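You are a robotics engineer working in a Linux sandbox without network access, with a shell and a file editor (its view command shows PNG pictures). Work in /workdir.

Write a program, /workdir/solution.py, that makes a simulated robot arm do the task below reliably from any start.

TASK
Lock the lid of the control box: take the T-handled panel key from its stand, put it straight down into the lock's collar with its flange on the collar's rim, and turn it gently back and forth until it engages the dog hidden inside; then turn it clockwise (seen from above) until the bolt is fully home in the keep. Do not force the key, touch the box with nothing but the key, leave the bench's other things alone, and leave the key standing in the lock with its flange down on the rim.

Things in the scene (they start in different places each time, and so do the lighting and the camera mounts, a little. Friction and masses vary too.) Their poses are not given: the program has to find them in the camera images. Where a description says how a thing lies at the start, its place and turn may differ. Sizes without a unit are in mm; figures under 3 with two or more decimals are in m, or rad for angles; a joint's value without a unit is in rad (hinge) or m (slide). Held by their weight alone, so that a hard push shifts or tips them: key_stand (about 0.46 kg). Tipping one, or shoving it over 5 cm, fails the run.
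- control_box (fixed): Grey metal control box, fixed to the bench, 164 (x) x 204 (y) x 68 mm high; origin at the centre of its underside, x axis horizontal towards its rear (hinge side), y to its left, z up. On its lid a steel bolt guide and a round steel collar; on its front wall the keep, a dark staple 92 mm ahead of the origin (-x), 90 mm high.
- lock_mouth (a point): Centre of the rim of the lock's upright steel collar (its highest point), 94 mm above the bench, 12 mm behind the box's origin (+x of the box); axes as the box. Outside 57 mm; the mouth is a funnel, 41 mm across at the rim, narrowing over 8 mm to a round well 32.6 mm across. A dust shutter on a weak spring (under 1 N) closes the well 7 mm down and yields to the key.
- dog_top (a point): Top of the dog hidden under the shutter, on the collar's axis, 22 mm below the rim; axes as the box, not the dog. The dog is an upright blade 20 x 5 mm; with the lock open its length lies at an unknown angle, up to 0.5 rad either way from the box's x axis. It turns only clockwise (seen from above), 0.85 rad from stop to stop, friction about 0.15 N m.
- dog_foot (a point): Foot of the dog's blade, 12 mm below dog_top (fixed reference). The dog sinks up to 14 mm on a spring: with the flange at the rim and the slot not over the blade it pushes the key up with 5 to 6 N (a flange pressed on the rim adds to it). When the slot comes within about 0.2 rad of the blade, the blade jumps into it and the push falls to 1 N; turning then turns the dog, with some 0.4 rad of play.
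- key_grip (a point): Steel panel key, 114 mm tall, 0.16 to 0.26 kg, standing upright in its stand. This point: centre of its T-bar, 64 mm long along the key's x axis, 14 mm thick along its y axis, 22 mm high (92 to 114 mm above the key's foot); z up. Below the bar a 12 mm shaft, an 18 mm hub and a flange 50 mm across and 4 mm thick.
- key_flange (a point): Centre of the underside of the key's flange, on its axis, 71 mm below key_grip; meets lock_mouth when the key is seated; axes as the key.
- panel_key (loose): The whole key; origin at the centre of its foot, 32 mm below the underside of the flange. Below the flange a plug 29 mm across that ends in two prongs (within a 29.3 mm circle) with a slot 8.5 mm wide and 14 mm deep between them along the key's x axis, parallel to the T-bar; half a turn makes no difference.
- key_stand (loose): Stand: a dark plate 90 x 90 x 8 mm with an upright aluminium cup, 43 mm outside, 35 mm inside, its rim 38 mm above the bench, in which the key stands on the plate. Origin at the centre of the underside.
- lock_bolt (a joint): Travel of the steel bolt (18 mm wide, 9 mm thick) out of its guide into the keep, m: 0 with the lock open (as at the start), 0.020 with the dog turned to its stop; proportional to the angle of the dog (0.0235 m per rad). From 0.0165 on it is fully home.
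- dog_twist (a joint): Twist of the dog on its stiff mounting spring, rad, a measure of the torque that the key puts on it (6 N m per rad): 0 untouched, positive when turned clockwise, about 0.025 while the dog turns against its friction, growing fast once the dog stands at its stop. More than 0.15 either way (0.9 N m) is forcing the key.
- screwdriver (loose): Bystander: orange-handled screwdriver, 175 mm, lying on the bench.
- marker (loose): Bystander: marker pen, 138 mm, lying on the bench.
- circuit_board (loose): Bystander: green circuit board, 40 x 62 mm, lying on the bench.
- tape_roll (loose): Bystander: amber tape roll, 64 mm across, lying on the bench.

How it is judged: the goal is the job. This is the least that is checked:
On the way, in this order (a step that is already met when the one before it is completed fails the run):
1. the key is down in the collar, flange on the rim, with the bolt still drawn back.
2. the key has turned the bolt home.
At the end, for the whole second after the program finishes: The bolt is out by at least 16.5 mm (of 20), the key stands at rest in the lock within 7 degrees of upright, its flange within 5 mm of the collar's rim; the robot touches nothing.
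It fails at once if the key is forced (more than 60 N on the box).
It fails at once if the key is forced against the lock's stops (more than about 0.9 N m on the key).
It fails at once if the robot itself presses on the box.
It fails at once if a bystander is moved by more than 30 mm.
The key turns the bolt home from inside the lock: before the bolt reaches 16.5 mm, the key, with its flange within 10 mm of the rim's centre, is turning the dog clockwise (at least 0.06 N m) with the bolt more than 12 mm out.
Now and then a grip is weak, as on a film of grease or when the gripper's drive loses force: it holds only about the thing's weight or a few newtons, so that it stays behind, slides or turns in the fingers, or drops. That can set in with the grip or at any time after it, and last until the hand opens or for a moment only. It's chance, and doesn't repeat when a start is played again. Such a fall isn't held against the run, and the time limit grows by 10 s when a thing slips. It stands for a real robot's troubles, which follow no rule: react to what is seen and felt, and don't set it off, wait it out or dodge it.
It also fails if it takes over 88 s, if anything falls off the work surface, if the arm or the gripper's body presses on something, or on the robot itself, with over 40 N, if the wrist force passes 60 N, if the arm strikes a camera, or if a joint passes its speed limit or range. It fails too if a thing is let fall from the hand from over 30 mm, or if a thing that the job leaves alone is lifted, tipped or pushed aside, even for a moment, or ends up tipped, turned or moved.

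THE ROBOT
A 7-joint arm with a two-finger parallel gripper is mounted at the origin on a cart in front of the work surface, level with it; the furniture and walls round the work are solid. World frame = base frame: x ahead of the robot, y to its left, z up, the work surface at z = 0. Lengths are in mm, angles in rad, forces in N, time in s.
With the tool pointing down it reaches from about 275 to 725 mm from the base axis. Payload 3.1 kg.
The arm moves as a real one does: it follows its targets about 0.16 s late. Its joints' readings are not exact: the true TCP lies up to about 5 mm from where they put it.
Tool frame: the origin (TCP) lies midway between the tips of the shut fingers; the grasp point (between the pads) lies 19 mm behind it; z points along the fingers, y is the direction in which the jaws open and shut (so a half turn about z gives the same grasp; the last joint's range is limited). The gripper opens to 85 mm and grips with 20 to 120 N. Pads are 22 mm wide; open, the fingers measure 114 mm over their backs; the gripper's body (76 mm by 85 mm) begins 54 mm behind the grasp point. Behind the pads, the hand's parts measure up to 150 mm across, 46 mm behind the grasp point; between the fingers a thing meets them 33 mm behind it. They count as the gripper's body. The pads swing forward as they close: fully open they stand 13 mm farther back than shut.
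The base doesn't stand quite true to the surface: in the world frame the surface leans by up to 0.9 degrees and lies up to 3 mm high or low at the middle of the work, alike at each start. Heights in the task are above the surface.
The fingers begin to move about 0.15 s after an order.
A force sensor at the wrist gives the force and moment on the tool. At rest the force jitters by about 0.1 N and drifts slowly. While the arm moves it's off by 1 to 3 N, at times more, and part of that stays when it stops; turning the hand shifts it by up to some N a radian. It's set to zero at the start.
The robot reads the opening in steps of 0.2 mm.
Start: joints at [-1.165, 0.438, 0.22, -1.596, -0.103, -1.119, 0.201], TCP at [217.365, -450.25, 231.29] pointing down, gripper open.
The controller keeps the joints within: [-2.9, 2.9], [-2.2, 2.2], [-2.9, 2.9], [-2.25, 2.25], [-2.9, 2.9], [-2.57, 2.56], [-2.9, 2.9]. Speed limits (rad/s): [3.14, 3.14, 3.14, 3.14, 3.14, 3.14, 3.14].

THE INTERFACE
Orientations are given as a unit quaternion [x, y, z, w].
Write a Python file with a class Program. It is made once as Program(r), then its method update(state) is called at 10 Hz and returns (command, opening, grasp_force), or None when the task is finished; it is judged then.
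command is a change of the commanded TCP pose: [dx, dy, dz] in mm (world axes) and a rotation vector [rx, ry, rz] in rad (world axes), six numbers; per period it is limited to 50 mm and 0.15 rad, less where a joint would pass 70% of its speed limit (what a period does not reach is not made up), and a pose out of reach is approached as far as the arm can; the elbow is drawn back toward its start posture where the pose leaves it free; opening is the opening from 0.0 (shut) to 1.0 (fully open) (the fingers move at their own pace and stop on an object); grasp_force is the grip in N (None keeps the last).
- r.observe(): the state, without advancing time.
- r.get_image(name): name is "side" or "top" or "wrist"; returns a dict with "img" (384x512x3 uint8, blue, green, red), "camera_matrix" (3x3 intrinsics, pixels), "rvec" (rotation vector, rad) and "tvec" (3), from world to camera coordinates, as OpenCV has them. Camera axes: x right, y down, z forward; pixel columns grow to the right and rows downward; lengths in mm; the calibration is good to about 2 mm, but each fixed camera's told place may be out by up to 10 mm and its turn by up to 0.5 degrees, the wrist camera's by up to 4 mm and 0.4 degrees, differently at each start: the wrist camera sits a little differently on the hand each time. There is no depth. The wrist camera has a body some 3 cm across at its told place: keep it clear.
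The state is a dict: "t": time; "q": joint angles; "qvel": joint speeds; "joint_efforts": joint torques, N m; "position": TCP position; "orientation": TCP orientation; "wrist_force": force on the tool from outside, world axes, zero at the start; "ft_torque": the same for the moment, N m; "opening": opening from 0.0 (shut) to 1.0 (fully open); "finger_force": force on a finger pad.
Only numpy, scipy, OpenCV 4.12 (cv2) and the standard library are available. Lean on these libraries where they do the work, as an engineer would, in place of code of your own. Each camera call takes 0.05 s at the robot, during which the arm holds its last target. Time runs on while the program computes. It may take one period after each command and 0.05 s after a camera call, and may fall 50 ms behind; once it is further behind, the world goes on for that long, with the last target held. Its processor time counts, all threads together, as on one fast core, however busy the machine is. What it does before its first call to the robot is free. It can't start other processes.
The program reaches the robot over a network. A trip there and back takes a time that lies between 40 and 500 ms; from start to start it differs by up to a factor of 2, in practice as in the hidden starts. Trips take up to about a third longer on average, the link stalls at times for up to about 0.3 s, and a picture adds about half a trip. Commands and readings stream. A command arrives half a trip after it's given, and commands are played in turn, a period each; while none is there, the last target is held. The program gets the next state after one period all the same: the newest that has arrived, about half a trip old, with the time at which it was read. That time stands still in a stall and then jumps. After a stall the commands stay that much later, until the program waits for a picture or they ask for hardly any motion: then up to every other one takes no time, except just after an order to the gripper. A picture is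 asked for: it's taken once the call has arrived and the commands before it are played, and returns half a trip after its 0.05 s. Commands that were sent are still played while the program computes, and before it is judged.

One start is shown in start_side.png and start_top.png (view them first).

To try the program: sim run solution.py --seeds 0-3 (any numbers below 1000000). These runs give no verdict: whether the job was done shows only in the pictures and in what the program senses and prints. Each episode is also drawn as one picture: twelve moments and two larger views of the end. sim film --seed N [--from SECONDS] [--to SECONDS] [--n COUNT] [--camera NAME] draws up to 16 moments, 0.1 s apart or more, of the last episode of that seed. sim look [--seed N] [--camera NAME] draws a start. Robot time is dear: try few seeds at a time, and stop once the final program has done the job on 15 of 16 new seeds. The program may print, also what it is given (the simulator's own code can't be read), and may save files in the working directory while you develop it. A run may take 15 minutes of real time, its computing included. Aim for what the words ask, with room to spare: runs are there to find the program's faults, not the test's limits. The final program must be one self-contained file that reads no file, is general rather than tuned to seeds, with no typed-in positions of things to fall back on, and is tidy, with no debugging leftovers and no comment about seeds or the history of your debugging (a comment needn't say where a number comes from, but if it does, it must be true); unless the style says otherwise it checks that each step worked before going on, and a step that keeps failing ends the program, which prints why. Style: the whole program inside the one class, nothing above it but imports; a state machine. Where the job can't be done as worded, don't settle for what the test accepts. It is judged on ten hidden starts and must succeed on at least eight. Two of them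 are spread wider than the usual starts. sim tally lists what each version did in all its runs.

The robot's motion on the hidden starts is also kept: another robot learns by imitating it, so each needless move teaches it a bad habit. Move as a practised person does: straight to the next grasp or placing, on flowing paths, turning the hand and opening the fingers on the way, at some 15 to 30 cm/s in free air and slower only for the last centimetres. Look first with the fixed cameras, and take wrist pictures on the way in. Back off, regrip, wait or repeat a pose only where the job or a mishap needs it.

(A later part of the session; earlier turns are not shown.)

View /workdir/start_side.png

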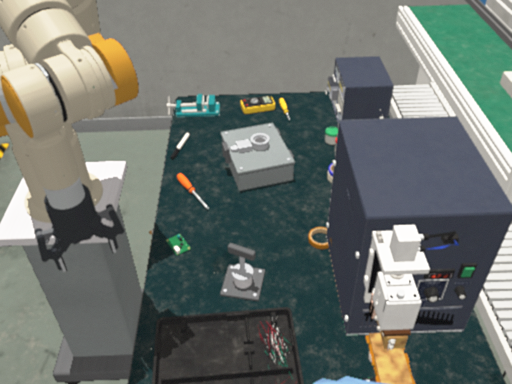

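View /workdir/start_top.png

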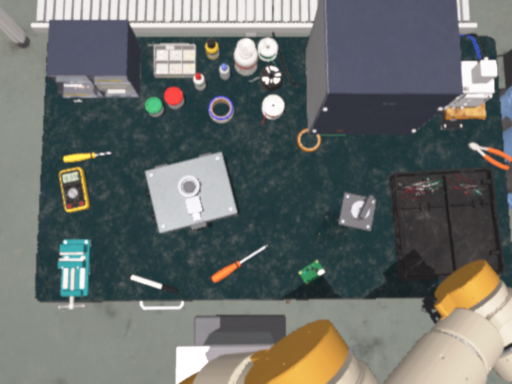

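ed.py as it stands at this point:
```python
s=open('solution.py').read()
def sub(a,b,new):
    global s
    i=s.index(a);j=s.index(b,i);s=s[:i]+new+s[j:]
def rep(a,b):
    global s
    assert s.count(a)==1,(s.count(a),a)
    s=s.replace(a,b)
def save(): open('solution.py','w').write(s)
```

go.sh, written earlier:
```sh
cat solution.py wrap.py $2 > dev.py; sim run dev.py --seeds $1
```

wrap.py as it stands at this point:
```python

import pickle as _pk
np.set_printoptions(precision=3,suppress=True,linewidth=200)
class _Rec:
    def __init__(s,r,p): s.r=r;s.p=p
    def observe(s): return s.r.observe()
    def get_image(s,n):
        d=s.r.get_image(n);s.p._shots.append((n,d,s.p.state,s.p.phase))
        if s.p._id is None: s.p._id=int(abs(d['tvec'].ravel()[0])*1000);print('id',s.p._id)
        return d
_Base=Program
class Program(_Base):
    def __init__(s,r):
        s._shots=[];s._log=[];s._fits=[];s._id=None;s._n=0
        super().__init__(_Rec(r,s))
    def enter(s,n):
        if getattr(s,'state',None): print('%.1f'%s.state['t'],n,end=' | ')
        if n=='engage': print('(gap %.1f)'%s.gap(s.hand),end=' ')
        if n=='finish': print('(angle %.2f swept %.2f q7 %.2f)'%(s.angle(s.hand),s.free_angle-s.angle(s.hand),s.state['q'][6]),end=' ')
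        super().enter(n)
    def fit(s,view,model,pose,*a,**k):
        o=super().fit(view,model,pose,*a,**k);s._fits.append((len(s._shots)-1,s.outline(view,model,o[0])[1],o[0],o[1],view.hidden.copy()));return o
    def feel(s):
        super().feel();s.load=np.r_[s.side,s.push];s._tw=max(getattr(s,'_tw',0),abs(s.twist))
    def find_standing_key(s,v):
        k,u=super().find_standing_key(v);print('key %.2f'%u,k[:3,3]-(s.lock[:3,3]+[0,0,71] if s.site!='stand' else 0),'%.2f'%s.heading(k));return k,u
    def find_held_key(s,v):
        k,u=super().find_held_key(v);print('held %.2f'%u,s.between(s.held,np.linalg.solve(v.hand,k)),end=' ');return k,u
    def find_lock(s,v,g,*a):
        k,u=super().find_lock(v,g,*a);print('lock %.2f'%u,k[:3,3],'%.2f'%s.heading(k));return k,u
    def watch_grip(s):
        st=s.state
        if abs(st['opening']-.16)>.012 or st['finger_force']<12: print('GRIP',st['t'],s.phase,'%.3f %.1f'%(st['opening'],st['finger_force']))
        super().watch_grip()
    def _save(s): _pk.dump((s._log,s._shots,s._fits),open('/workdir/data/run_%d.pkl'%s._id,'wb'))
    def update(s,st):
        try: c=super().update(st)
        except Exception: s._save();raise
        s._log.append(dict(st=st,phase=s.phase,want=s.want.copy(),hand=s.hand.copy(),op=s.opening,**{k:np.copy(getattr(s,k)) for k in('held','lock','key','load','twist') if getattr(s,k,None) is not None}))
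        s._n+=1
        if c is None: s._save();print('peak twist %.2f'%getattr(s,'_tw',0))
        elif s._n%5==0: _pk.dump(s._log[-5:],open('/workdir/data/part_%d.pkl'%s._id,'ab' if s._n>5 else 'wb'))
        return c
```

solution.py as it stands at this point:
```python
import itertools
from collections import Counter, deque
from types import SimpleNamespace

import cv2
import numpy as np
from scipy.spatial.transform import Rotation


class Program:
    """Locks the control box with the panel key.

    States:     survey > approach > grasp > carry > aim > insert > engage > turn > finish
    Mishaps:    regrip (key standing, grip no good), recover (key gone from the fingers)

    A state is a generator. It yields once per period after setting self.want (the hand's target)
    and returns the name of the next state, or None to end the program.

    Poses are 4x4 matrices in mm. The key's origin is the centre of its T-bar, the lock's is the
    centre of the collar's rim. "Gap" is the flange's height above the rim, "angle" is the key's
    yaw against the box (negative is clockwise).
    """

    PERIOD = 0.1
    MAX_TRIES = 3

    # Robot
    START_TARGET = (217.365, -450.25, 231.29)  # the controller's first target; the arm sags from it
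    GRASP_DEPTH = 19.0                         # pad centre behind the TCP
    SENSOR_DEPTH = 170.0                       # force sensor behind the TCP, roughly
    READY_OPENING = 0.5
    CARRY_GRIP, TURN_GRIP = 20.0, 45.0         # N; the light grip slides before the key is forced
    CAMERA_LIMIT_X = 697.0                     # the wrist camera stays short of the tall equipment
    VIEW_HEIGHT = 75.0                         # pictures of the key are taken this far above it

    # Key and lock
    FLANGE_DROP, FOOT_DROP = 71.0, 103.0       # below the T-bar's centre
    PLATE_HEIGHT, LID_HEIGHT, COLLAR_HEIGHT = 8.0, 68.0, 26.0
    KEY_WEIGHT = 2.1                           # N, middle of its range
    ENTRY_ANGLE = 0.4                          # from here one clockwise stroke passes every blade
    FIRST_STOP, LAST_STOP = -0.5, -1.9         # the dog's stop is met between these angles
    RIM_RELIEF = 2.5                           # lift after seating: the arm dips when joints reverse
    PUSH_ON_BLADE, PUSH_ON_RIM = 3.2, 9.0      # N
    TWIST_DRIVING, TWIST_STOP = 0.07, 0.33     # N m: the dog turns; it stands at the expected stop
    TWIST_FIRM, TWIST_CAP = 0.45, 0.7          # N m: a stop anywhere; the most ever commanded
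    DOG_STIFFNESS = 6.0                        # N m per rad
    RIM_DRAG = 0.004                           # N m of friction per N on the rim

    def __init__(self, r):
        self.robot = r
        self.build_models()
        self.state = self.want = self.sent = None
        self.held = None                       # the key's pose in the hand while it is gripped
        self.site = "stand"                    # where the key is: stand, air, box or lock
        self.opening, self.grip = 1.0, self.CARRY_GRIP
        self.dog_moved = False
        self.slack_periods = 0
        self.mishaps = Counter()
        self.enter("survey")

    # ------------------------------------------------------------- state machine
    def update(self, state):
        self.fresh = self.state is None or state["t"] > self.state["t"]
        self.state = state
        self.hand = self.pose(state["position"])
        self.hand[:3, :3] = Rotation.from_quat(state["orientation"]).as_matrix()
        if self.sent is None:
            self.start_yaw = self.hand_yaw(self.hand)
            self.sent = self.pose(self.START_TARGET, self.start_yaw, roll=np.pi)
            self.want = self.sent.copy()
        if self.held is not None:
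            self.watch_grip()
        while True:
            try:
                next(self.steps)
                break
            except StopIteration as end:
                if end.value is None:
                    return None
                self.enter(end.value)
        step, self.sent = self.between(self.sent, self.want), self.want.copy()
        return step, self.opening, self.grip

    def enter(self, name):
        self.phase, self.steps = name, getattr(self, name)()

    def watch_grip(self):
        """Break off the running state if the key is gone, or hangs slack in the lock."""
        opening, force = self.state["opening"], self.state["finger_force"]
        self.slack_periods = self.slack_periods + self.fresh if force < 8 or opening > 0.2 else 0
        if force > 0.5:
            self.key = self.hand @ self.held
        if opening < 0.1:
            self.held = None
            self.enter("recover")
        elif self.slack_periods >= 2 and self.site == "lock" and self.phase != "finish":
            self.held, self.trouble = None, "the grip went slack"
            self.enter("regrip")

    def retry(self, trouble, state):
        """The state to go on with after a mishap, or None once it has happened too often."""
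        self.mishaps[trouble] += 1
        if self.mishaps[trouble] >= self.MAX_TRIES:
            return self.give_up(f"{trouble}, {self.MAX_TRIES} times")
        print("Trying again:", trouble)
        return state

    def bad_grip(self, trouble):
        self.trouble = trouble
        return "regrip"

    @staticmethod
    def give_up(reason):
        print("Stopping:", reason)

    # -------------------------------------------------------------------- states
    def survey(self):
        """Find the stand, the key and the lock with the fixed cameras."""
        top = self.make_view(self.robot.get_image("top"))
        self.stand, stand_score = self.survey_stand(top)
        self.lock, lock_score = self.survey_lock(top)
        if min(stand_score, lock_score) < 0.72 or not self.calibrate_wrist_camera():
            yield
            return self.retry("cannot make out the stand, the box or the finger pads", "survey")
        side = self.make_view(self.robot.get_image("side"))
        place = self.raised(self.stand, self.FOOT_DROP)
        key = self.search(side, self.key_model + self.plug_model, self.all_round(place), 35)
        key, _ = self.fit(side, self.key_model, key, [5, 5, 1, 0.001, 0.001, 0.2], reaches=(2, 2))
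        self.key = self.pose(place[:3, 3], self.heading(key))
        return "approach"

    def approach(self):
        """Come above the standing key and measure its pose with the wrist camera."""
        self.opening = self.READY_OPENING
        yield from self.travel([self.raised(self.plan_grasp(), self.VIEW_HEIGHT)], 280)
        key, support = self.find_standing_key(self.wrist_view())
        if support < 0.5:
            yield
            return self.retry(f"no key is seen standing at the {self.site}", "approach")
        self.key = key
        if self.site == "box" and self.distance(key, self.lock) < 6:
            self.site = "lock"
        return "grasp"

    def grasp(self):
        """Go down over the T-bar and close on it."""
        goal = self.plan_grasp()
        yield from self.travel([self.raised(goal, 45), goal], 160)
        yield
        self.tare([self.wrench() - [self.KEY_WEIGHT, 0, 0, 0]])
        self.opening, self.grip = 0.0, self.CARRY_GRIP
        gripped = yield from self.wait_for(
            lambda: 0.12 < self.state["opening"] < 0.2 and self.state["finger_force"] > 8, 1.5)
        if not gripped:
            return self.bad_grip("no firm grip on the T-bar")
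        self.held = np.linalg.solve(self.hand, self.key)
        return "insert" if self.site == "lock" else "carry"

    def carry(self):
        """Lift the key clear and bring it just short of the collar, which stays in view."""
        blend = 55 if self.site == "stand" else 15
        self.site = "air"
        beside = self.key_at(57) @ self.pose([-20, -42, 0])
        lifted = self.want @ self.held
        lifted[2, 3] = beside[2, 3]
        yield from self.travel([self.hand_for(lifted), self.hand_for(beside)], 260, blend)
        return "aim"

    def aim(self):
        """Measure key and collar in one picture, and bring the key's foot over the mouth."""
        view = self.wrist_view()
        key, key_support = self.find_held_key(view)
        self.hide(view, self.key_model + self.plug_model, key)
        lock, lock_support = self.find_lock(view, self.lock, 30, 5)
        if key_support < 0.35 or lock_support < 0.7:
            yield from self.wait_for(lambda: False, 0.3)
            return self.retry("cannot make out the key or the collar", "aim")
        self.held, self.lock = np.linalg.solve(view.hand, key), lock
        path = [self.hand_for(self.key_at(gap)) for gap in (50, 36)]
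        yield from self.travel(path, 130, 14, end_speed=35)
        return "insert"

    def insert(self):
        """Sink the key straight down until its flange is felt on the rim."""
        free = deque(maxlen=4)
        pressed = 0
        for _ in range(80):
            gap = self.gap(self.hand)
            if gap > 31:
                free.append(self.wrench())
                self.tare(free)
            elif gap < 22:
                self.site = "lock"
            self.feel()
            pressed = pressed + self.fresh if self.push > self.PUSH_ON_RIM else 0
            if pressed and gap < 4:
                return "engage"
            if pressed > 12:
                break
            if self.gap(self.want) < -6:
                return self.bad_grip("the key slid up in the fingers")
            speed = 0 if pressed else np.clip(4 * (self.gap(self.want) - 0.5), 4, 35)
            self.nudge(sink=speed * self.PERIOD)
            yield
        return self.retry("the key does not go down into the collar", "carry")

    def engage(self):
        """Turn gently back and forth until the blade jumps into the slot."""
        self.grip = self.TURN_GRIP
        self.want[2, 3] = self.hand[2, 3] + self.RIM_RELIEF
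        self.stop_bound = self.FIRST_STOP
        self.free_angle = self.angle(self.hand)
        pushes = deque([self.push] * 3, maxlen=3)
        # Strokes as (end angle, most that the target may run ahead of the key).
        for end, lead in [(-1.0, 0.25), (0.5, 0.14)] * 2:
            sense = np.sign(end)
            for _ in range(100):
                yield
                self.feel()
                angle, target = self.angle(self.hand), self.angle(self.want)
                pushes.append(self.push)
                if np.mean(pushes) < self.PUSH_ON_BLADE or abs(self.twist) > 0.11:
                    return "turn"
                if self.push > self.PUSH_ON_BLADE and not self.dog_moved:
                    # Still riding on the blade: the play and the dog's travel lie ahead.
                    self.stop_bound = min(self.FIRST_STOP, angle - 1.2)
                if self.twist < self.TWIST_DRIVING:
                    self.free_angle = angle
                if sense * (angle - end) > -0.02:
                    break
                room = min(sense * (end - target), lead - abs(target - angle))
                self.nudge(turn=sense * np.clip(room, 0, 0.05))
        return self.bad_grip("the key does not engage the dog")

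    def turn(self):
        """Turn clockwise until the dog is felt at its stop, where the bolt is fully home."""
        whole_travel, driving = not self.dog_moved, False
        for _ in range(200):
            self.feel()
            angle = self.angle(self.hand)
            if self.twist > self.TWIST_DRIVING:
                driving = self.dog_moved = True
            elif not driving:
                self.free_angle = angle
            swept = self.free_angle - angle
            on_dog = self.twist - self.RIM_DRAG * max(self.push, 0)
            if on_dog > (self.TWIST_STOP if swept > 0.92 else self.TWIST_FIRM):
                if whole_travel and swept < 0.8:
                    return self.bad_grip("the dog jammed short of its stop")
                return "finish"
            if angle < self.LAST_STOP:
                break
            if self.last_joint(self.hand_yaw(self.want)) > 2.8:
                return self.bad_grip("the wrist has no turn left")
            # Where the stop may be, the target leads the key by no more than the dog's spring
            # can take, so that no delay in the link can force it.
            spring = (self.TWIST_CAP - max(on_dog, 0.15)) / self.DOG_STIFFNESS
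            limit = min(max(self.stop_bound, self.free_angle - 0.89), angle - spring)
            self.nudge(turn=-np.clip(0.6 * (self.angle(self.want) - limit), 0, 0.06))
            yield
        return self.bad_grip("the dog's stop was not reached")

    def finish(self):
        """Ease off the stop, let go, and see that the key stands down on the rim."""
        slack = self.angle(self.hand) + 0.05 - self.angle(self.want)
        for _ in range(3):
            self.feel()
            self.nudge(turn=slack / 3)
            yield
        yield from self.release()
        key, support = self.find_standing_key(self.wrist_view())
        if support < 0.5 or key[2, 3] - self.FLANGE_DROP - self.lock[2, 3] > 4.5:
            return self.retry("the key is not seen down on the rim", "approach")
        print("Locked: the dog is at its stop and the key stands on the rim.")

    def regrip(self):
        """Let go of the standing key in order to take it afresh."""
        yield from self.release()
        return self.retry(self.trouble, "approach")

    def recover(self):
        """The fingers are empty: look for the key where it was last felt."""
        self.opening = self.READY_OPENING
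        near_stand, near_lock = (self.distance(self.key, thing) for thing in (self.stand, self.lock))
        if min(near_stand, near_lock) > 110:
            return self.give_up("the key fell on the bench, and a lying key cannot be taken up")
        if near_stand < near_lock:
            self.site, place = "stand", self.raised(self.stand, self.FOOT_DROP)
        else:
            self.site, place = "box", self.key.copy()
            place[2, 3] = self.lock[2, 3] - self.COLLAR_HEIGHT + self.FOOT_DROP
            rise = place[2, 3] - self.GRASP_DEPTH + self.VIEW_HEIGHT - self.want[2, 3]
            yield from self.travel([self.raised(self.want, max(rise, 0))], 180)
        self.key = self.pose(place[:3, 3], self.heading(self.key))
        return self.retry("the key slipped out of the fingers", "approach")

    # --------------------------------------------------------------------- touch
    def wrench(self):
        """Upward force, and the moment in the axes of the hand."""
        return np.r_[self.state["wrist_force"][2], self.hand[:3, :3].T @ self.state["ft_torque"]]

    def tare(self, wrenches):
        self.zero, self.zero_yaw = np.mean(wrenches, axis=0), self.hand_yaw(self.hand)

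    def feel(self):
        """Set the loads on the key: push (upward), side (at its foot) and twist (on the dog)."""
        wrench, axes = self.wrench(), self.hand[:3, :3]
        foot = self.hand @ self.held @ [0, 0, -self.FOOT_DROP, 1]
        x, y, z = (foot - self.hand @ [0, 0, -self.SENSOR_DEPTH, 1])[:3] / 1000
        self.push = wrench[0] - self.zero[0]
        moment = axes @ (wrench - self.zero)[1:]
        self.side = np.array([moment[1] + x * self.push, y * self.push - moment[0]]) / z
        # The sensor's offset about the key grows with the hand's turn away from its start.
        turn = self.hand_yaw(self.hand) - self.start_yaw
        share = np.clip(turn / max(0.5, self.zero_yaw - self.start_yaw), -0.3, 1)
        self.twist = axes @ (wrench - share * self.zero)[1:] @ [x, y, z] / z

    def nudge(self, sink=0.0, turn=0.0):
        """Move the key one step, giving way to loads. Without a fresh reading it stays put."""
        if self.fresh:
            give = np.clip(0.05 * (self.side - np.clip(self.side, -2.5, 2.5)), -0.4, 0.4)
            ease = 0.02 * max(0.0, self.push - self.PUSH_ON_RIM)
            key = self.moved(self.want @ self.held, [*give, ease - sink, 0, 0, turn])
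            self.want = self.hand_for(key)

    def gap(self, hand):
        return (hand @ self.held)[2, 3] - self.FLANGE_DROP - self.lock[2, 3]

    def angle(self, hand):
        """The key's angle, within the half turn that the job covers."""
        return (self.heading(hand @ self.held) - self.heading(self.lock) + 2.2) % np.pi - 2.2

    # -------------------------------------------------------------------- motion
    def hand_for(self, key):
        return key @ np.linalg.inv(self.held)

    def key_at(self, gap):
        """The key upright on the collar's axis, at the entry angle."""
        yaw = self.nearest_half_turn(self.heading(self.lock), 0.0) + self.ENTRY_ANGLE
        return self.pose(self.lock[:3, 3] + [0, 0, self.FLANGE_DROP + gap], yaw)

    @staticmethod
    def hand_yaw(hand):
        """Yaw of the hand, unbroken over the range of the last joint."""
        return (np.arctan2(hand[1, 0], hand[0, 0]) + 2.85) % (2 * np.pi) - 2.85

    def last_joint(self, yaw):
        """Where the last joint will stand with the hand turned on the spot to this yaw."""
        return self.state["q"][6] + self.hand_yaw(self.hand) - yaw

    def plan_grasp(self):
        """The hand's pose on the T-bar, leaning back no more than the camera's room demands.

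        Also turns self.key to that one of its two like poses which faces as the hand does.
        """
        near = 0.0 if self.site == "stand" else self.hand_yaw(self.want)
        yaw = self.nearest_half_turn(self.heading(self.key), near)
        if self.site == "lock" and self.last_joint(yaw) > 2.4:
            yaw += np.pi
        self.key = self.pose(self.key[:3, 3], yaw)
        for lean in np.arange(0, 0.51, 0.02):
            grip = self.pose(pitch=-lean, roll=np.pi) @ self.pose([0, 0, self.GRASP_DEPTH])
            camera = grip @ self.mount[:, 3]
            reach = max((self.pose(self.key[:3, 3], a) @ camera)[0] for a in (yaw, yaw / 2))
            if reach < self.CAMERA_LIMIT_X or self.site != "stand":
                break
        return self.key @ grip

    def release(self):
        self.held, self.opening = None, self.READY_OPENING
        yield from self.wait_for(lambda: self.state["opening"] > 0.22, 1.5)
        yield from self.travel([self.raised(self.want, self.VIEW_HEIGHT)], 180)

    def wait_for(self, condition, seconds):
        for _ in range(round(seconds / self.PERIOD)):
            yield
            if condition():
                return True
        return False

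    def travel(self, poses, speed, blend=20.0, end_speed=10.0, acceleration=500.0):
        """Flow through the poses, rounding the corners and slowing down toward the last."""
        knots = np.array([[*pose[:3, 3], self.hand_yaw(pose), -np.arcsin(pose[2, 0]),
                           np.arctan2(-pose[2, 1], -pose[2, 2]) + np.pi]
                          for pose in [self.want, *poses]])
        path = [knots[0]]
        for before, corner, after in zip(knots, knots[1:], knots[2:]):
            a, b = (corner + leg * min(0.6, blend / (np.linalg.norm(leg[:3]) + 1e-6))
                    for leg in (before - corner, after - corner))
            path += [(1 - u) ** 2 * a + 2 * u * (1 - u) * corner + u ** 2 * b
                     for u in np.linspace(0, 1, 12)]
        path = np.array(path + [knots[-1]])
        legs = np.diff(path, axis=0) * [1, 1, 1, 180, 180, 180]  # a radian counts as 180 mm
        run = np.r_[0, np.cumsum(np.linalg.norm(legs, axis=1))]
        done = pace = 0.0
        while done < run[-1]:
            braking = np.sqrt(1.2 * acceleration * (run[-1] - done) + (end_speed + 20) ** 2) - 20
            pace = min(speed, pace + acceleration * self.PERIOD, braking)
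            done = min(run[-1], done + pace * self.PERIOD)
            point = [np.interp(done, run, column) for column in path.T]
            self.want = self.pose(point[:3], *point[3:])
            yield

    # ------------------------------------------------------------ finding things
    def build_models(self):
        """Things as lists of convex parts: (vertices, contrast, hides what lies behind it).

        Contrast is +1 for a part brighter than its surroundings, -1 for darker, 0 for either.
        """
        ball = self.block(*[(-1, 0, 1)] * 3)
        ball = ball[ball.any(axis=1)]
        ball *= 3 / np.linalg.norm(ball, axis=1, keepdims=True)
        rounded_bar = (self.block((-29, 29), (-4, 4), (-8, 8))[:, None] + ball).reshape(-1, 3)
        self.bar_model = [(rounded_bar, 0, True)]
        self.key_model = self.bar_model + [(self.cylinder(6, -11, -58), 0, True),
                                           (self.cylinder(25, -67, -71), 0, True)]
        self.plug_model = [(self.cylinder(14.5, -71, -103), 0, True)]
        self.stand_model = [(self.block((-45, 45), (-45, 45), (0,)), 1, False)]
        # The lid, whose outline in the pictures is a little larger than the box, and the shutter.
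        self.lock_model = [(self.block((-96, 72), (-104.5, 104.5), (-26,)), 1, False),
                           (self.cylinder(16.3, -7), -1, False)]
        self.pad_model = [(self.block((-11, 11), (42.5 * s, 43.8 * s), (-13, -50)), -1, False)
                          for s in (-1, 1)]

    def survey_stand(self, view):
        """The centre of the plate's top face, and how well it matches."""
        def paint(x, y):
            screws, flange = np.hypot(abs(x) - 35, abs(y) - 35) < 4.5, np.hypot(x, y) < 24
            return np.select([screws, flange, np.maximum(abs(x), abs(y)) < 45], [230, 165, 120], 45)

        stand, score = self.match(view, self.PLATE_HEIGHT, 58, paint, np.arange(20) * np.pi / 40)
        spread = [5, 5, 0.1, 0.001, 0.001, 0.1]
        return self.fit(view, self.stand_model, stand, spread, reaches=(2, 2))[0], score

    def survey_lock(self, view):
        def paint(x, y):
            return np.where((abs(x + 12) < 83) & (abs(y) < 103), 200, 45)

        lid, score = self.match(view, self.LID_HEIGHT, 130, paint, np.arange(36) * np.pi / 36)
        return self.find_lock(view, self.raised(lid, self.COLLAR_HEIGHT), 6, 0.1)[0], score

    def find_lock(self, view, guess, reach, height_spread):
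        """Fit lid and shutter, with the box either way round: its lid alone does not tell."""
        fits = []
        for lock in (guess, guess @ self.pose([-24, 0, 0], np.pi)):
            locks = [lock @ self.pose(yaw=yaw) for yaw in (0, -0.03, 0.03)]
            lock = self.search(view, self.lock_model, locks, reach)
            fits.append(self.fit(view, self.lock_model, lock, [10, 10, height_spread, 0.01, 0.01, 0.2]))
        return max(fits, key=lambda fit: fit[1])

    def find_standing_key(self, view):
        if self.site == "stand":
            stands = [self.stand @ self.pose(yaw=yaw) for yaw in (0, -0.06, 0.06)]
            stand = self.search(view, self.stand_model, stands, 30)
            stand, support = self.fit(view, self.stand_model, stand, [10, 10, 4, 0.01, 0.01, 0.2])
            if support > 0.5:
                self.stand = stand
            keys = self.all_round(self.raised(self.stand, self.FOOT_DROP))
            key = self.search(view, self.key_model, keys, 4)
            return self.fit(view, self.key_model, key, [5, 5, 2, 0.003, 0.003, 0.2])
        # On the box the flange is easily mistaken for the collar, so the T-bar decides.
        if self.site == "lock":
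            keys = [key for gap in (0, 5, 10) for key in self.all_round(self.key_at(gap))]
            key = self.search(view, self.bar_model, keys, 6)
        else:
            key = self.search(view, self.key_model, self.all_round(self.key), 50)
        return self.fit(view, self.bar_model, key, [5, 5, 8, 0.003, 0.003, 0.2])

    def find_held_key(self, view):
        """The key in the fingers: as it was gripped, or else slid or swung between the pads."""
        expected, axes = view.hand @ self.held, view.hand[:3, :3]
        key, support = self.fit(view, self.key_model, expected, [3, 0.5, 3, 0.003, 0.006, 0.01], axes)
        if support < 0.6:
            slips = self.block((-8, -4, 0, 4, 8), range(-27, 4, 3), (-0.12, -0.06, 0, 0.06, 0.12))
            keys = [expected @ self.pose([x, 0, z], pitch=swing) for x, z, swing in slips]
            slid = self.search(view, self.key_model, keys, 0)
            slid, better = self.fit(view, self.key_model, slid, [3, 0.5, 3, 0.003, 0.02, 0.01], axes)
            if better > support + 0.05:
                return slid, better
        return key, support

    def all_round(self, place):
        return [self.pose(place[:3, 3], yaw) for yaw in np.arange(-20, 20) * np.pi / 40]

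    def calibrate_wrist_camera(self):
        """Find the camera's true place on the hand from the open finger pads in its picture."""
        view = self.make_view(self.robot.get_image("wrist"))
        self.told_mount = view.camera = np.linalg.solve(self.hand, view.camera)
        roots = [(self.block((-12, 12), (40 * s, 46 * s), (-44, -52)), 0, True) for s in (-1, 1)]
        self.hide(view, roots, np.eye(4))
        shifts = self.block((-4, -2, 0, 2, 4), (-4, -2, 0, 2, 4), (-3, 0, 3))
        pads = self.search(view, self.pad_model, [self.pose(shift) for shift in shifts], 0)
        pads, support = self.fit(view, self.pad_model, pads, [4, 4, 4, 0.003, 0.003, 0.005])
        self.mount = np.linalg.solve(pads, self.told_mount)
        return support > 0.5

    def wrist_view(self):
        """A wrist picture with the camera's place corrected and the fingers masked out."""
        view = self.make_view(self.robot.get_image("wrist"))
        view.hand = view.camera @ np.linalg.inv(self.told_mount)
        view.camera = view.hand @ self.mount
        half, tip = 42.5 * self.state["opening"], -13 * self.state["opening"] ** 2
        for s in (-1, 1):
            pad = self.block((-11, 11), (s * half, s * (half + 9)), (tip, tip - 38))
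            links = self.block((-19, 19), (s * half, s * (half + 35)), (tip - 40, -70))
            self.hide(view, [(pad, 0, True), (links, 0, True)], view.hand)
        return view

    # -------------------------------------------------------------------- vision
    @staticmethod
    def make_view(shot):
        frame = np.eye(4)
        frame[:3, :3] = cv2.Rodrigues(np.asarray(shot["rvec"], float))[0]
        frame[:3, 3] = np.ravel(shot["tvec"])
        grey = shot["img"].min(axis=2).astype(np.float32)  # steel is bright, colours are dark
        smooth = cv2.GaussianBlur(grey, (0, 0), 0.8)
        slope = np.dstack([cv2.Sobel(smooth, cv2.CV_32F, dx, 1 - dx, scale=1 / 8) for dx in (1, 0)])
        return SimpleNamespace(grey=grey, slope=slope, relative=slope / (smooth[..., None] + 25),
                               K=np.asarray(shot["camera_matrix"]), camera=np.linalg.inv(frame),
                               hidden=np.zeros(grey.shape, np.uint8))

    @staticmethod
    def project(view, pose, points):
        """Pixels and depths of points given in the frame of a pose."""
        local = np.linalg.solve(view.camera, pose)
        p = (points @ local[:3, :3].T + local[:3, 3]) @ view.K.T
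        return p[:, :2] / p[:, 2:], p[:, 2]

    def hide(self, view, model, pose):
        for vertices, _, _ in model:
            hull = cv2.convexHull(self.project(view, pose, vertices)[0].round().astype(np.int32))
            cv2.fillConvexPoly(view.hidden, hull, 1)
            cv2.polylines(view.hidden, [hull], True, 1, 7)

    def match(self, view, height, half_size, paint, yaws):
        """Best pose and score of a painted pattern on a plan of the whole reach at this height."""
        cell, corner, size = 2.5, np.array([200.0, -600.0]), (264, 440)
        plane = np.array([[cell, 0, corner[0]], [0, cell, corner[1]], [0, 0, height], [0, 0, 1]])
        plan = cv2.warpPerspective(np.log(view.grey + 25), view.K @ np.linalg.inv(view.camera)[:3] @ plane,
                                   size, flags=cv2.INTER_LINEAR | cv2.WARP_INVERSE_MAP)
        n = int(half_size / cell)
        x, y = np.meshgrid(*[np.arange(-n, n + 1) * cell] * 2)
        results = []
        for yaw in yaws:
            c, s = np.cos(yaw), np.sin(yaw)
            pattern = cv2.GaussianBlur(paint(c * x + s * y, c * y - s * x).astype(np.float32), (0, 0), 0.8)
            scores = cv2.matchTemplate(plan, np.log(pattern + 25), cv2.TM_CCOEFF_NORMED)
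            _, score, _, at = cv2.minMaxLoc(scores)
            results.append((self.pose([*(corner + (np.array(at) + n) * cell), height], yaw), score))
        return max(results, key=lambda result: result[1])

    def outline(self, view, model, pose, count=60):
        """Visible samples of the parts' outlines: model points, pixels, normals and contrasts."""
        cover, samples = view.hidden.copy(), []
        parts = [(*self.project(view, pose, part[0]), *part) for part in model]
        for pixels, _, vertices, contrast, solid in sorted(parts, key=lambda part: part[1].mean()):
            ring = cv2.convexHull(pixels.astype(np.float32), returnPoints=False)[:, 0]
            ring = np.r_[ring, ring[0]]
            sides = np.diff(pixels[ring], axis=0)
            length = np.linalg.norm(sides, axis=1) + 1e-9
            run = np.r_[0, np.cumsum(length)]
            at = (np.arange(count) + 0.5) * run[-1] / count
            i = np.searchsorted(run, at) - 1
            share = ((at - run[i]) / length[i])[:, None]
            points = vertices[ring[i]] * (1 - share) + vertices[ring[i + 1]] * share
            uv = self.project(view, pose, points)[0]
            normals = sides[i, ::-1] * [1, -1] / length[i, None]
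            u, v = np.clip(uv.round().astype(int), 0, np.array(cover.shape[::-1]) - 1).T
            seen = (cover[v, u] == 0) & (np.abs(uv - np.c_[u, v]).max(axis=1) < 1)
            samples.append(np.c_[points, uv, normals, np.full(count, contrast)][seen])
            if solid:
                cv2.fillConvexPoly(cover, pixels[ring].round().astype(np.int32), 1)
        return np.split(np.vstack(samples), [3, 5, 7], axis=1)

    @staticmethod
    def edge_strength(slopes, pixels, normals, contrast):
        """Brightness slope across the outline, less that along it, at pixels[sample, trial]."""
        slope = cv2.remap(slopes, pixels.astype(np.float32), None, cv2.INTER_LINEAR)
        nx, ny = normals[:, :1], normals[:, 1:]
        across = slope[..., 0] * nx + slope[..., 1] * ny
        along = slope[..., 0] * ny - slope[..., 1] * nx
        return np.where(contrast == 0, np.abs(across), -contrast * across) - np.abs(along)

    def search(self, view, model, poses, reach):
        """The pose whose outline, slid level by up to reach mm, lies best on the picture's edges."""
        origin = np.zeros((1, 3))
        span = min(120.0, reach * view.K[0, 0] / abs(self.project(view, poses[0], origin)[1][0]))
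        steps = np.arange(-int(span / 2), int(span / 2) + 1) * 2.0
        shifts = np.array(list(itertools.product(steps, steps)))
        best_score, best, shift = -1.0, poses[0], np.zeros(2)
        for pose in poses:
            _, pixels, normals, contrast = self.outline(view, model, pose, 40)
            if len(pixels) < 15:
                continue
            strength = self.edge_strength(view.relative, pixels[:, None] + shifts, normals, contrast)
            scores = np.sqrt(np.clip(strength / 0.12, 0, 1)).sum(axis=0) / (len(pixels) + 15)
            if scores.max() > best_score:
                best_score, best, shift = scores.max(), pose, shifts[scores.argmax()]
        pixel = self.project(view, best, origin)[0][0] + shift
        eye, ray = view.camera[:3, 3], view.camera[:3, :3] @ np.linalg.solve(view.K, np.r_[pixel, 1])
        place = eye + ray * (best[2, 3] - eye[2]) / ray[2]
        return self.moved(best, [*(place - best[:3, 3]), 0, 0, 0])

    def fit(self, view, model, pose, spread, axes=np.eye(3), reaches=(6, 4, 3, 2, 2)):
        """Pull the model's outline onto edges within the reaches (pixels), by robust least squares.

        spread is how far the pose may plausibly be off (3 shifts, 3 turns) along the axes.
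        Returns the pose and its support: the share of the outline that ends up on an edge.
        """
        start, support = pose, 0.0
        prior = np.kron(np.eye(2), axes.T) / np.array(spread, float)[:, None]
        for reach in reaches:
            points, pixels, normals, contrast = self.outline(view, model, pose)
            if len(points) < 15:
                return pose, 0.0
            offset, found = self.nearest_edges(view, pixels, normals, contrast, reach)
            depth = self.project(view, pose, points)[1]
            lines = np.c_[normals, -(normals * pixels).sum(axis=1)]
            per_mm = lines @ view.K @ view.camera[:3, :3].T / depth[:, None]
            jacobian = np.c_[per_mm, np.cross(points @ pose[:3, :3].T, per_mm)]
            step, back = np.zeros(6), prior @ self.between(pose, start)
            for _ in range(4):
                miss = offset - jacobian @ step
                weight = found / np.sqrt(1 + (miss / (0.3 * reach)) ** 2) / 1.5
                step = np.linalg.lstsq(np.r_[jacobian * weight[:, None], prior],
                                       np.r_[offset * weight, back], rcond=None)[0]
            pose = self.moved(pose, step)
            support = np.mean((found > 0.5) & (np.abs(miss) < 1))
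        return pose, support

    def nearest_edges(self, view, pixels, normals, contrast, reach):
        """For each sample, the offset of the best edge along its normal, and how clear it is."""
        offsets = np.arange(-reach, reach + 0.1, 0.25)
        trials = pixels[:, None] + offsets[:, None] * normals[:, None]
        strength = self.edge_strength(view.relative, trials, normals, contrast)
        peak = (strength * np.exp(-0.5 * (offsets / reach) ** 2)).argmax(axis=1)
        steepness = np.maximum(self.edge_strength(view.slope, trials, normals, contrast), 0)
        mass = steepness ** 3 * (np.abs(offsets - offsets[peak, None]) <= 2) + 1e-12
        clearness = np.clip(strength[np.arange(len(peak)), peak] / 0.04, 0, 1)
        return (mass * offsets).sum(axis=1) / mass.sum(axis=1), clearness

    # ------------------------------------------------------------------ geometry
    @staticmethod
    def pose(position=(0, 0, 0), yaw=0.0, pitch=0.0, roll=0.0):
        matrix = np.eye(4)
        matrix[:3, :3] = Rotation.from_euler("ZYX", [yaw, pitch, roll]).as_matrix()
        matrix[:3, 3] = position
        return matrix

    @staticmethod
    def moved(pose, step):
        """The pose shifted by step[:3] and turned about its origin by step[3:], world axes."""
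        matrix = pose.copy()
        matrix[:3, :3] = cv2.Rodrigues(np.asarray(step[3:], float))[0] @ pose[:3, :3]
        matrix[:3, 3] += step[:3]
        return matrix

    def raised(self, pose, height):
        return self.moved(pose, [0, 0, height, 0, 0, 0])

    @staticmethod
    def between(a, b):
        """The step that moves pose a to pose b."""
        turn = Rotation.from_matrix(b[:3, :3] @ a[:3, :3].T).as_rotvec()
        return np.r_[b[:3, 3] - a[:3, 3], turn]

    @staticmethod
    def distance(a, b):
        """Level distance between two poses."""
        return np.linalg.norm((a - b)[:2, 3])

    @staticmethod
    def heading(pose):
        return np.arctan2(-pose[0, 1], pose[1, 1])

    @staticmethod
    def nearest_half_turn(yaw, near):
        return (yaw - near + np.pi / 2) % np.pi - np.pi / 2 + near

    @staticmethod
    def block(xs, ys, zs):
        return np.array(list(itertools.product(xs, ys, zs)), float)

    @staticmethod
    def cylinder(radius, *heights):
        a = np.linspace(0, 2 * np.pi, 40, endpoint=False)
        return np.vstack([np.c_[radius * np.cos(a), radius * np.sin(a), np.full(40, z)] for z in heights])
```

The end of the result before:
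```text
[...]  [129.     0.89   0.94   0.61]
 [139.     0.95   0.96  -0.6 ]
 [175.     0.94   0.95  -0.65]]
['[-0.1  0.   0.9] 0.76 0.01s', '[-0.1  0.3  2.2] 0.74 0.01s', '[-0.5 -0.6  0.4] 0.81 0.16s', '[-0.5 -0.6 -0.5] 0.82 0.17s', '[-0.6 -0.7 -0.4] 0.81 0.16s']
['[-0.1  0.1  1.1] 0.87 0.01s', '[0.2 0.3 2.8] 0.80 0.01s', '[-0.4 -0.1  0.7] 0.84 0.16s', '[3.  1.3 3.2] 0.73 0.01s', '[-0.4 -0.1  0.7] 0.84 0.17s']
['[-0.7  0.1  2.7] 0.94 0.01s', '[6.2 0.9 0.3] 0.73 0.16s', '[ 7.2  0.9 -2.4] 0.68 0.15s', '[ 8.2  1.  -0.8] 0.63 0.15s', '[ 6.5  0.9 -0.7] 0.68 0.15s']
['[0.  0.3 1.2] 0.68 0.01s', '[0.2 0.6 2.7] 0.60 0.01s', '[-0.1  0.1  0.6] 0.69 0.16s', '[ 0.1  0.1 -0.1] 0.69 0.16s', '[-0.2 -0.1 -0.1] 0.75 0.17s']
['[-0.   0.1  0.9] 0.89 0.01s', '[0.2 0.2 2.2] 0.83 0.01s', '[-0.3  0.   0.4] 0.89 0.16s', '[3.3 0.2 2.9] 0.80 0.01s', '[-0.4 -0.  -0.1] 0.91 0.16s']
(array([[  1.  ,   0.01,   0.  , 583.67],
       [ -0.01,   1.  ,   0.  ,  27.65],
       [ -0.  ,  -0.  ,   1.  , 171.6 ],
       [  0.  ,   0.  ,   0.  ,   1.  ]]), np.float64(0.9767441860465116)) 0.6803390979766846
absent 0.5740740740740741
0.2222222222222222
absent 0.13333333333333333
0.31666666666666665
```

```bash
cd /workdir; python3 - <<'E'
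from ed import *
rep('''        key, support = self.find_standing_key(self.wrist_view())
        if support < 0.5:
''','''        key = self.find_standing_key(self.wrist_view())
        if key is None:
''')
rep('''        key, support = self.find_standing_key(self.wrist_view())
        if support < 0.5 or key''','''        key = self.find_standing_key(self.wrist_view())
        if key is None or key''')
rep('''    def find_standing_key(self, view):
''','''    def find_standing_key(self, view):
        """The pose of the key standing at self.site, or None if it is not seen there."""
''')
rep('''            return self.fit(view, self.key_model, key, [5, 5, 2, 0.003, 0.003, 0.2])
''','''            key, support = self.fit(view, self.key_model, key, [5, 5, 2, 0.003, 0.003, 0.2])
            return key if support > 0.5 else None
''')
rep('''        return self.fit(view, self.bar_model, key, [5, 5, 8, 0.003, 0.003, 0.2])
''','''        key, support = self.fit(view, self.bar_model, key, [5, 5, 8, 0.003, 0.003, 0.2])
        return key if support > (0.55 if self.site == "lock" else 0.75) else None
''')
save()
s=open('wrap.py').read()
s=s.replace("k,u=super().find_standing_key(v);print(","k=super().find_standing_key(v);u=s._fits[-1][3];_=print('no key %.2f'%u) if k is None else print(").replace("'%.2f'%s.heading(k));return k,u\n    def find_held","'%.2f'%s.heading(k));return k\n    def find_held")
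open('wrap.py','w').write(s)
E
echo "{33444:('carry',0,7),35870:('carry',2,2),37254:('carry',16,4),63782:('aim',1,4),34829:('turn',15,99)}" > plan.txt
sh go.sh 0,1,4,5,7,100,111,132,175 slip.py | grep -v -e drawn
```

```text
seed 0: ran (20.63 s, 0.1 s of it while the program computed)
  peaks (forces smoothed over 0.04 s; joint_speed as a share of its limit): {'wrist_N': 16.7, 'joint_speed': 0.21}
  printed:
    id 33444
    lock 0.98 [636.795  42.014  94.002] 0.05
    0.0 approach | key 0.69 [ 444.219 -161.97   109.939] -0.56
    2.9 grasp | 4.7 carry | [loosen at 4.7]
    GRIP 5.125 carry 0.189 0.0
    GRIP 5.225 carry 0.189 0.2
    GRIP 5.325 carry 0.189 0.0
    GRIP 5.425 carry 0.189 0.0
    GRIP 5.525 carry 0.189 0.0
    GRIP 5.6 carry 0.189 0.0
    GRIP 5.7167 carry 0.189 0.0
    GRIP 5.8167 carry 0.034 0.0
    5.8 recover | Trying again: the key slipped out of the fingers
    5.8 approach | key 0.72 [ 446.034 -162.35   109.003] -0.55
    7.0 grasp | 8.8 carry | 11.0 aim | held 0.66 [ 0.008  0.178 -0.3    0.001 -0.004  0.005] lock 0.93 [630.585  37.057  94.645] 0.06
    11.9 insert | 13.7 engage | (gap 0.5) 14.3 turn | 17.4 finish | (angle -0.99 swept 1.02 q7 1.19) key 1.00 [0.054 0.96  0.473] -0.69
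    Locked: the dog is at its stop and the key stands on the rim.
    peak twist 0.43
seed 1: ran (20.72 s, 0.23 s of it while the program computed)
  peaks (forces smoothed over 0.04 s; joint_speed as a share of its limit): {'wrist_N': 19.74, 'joint_speed': 0.18}
  printed:
    id 35870
    lock 0.90 [531.447 107.859  94.001] 0.52
    0.0 approach | key 0.75 [ 481.127 -325.907  106.714] 0.30
    2.8 grasp | 4.6 carry | [loosen at 4.8]
    GRIP 5.2167 carry 0.189 0.0
    GRIP 5.3167 carry 0.175 0.0
    GRIP 5.4083 carry 0.019 0.0
    5.4 recover | Trying again: the key slipped out of the fingers
    5.4 approach | key 0.80 [ 479.605 -325.102  106.064] 0.28
    6.2 grasp | 7.8 carry | 10.4 aim | held 0.76 [ 1.251  0.558 -0.963  0.001 -0.017  0.001] lock 1.00 [538.525  90.505  95.465] 0.53
    11.3 insert | 13.0 engage | (gap 0.6) 14.2 turn | 17.6 finish | (angle -1.34 swept 1.01 q7 1.14) key 0.83 [1.032 0.465 0.973] -0.56
    Locked: the dog is at its stop and the key stands on the rim.
    peak twist 0.39
seed 4: ran (25.82 s, 0.08 s of it while the program computed)
  peaks (forces smoothed over 0.04 s; joint_speed as a share of its limit): {'wrist_N': 14.55, 'joint_speed': 0.19}
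  printed:
    id 34829
    lock 0.99 [618.386 101.812  94.001] -0.27
    0.0 approach | key 0.88 [ 686.866 -215.131  107.128] -0.36
    3.4 grasp | 5.4 carry | 7.6 aim | held 0.89 [ 1.329  0.028 -0.773  0.    -0.     0.   ] lock 0.98 [626.322  96.582  96.417] -0.25
    8.8 insert | 10.7 engage | (gap -0.3) 12.3 turn | [loosen at 13.7]
    GRIP 14.1583 turn 0.189 0.6
    GRIP 14.225 turn 0.189 1.8
    14.2 regrip | Trying again: the grip went slack
    15.4 approach | key 1.00 [1.033 0.989 0.25 ] -1.39
    16.3 grasp | 18.2 insert | 18.2 engage | (gap 0.3) 18.9 turn | 22.6 finish | (angle -1.62 swept 0.43 q7 2.25) key 1.00 [ 1.853  1.268 -0.273] 1.50
    Locked: the dog is at its stop and the key stands on the rim.
    peak twist 0.52
seed 5: ran (24.92 s, 0.84 s of it while the program computed)
  peaks (forces smoothed over 0.04 s; joint_speed as a share of its limit): {'wrist_N': 17.26, 'joint_speed': 0.23}
  printed:
    id 37254
    lock 0.98 [598.326  72.983  94.001] -0.39
    0.0 approach | key 0.81 [ 409.979 -104.549  108.11 ] 0.05
    3.1 grasp | 5.0 carry | [loosen at 6.6]
    6.8 aim | held 0.72 [ 1.184 -0.043  5.61   0.    -0.004  0.01 ] lock 1.00 [599.891  69.177  95.343] -0.38
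    GRIP 7.1417 aim 0.189 0.0
    GRIP 7.2417 aim 0.189 0.0
    GRIP 7.3333 aim 0.189 0.0
    GRIP 7.4333 aim 0.189 0.0
    GRIP 7.5417 aim 0.189 0.0
    GRIP 7.6083 aim 0.092 0.0
    7.6 recover | Trying again: the key slipped out of the fingers
    8.2 approach | key 0.97 [-16.617 -40.921   5.622] 0.03
    9.0 grasp | 11.7 carry | 12.4 aim | held 0.68 [-3.251  0.646  1.016  0.    -0.05   0.006] lock 1.00 [599.974  69.147  95.365] -0.38
    13.5 insert | 15.8 engage | (gap -0.8) 17.7 turn | 21.6 finish | (angle -1.70 swept 1.00 q7 2.40) key 1.00 [ 1.842 -0.846  0.337] 1.36
    Locked: the dog is at its stop and the key stands on the rim.
    peak twist 0.39
seed 7: stopped at 9.20 s: the force at the wrist passed 60 N (9.2 s, 0.09 s of it while the program computed)
  peaks (forces smoothed over 0.04 s; joint_speed as a share of its limit): {'wrist_N': 60.21, 'joint_speed': 0.15}
  printed:
    id 63782
    lock 0.98 [635.161 165.043  94.002] -0.17
    0.0 approach | key 0.73 [ 572.114 -274.056  106.329] 0.26
    3.1 grasp | 5.0 carry | 7.5 aim | held 0.69 [ 0.371  0.069  2.129  0.001 -0.006  0.004] lock 1.00 [633.342 159.043  96.368] -0.17
    [loosen at 7.8]
    GRIP 8.1417 aim 0.187 0.0
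    GRIP 8.2333 aim 0.189 0.3
    GRIP 8.3417 aim 0.189 0.8
    8.3 insert | GRIP 8.4417 insert 0.191 13.2
    GRIP 8.525 insert 0.191 24.3
    GRIP 8.6333 insert 0.191 31.1
    GRIP 8.7333 insert 0.191 30.5
    GRIP 8.8417 insert 0.191 28.9
    GRIP 8.9417 insert 0.191 28.6
    GRIP 9.0333 insert 0.191 27.8
    GRIP 9.1333 insert 0.191 27.6
seed 100: ran (17.94 s, 0.09 s of it while the program computed)
  peaks (forces smoothed over 0.04 s; joint_speed as a share of its limit): {'wrist_N': 17.0, 'joint_speed': 0.24}
  printed:
    id 86327
    lock 0.86 [591.134  70.37   94.001] -0.61
    0.0 approach | key 0.84 [ 642.051 -230.031  106.489] 0.21
    3.6 grasp | 5.6 carry | 7.7 aim | held 0.83 [-0.638  0.036  0.06  -0.    -0.005  0.002] lock 1.00 [594.736  80.286  95.598] -0.61
    8.8 insert | 11.3 engage | (gap -1.2) 12.1 turn | 14.6 finish | (angle -0.79 swept 0.98 q7 1.81) key 1.00 [ 1.276 -0.789  0.953] -1.21
    Locked: the dog is at its stop and the key stands on the rim.
    peak twist 0.41
seed 111: ran (17.19 s, 0.1 s of it while the program computed)
  peaks (forces smoothed over 0.04 s; joint_speed as a share of its limit): {'wrist_N': 20.15, 'joint_speed': 0.2}
  printed:
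    id 25055
    lock 0.93 [633.207 -28.833  94.001] 0.19
    0.0 approach | key 0.92 [ 497.215 -212.499  107.953] 0.77
    3.4 grasp | 5.3 carry | 7.1 aim | held 0.82 [ 0.319  0.093  0.056  0.    -0.004 -0.001] lock 1.00 [633.388 -23.253  94.108] 0.20
    8.2 insert | 10.4 engage | (gap -0.5) 11.2 turn | 13.9 finish | (angle -0.79 swept 1.02 q7 0.76) key 1.00 [ 1.057 -0.22   0.351] -0.34
    Locked: the dog is at its stop and the key stands on the rim.
    peak twist 0.41
seed 132: ran (16.82 s, 0.1 s of it while the program computed)
  peaks (forces smoothed over 0.04 s; joint_speed as a share of its limit): {'wrist_N': 12.05, 'joint_speed': 0.23}
  printed:
    id 89025
    lock 0.99 [571.968  86.988  94.002] -0.10
    0.0 approach | key 0.86 [ 666.78  -218.939  105.68 ] -0.02
    3.4 grasp | 5.3 carry | 7.4 aim | held 0.88 [ 1.606  0.2   -1.423 -0.    -0.003 -0.001] lock 1.00 [564.38   89.998  96.579] -0.09
    8.3 insert | 10.7 engage | (gap -1.3) 11.2 turn | 13.7 finish | (angle -0.81 swept 0.99 q7 1.43) key 0.98 [0.033 0.026 1.206] -0.72
    Locked: the dog is at its stop and the key stands on the rim.
    peak twist 0.44
seed 175: ran (18.75 s, 0.07 s of it while the program computed)
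  peaks (forces smoothed over 0.04 s; joint_speed as a share of its limit): {'wrist_N': 20.56, 'joint_speed': 0.37}
  printed:
    id 26399
    lock 0.94 [499.009 -17.344  94.002] -0.66
    0.0 approach | key 0.86 [ 441.69  -270.524  106.914] 0.54
    3.0 grasp | 4.8 carry | 6.9 aim | held 0.78 [ 0.555  0.34  -0.136  0.    -0.006  0.001] lock 1.00 [500.565 -13.107  94.14 ] -0.66
    8.1 insert | 10.2 engage | (gap -0.3) 11.7 turn | 15.4 finish | (angle -1.51 swept 1.02 q7 2.26) key 1.00 [ 1.346 -1.595  0.446] 1.24
    Locked: the dog is at its stop and the key stands on the rim.
    peak twist 0.40
9 run
```

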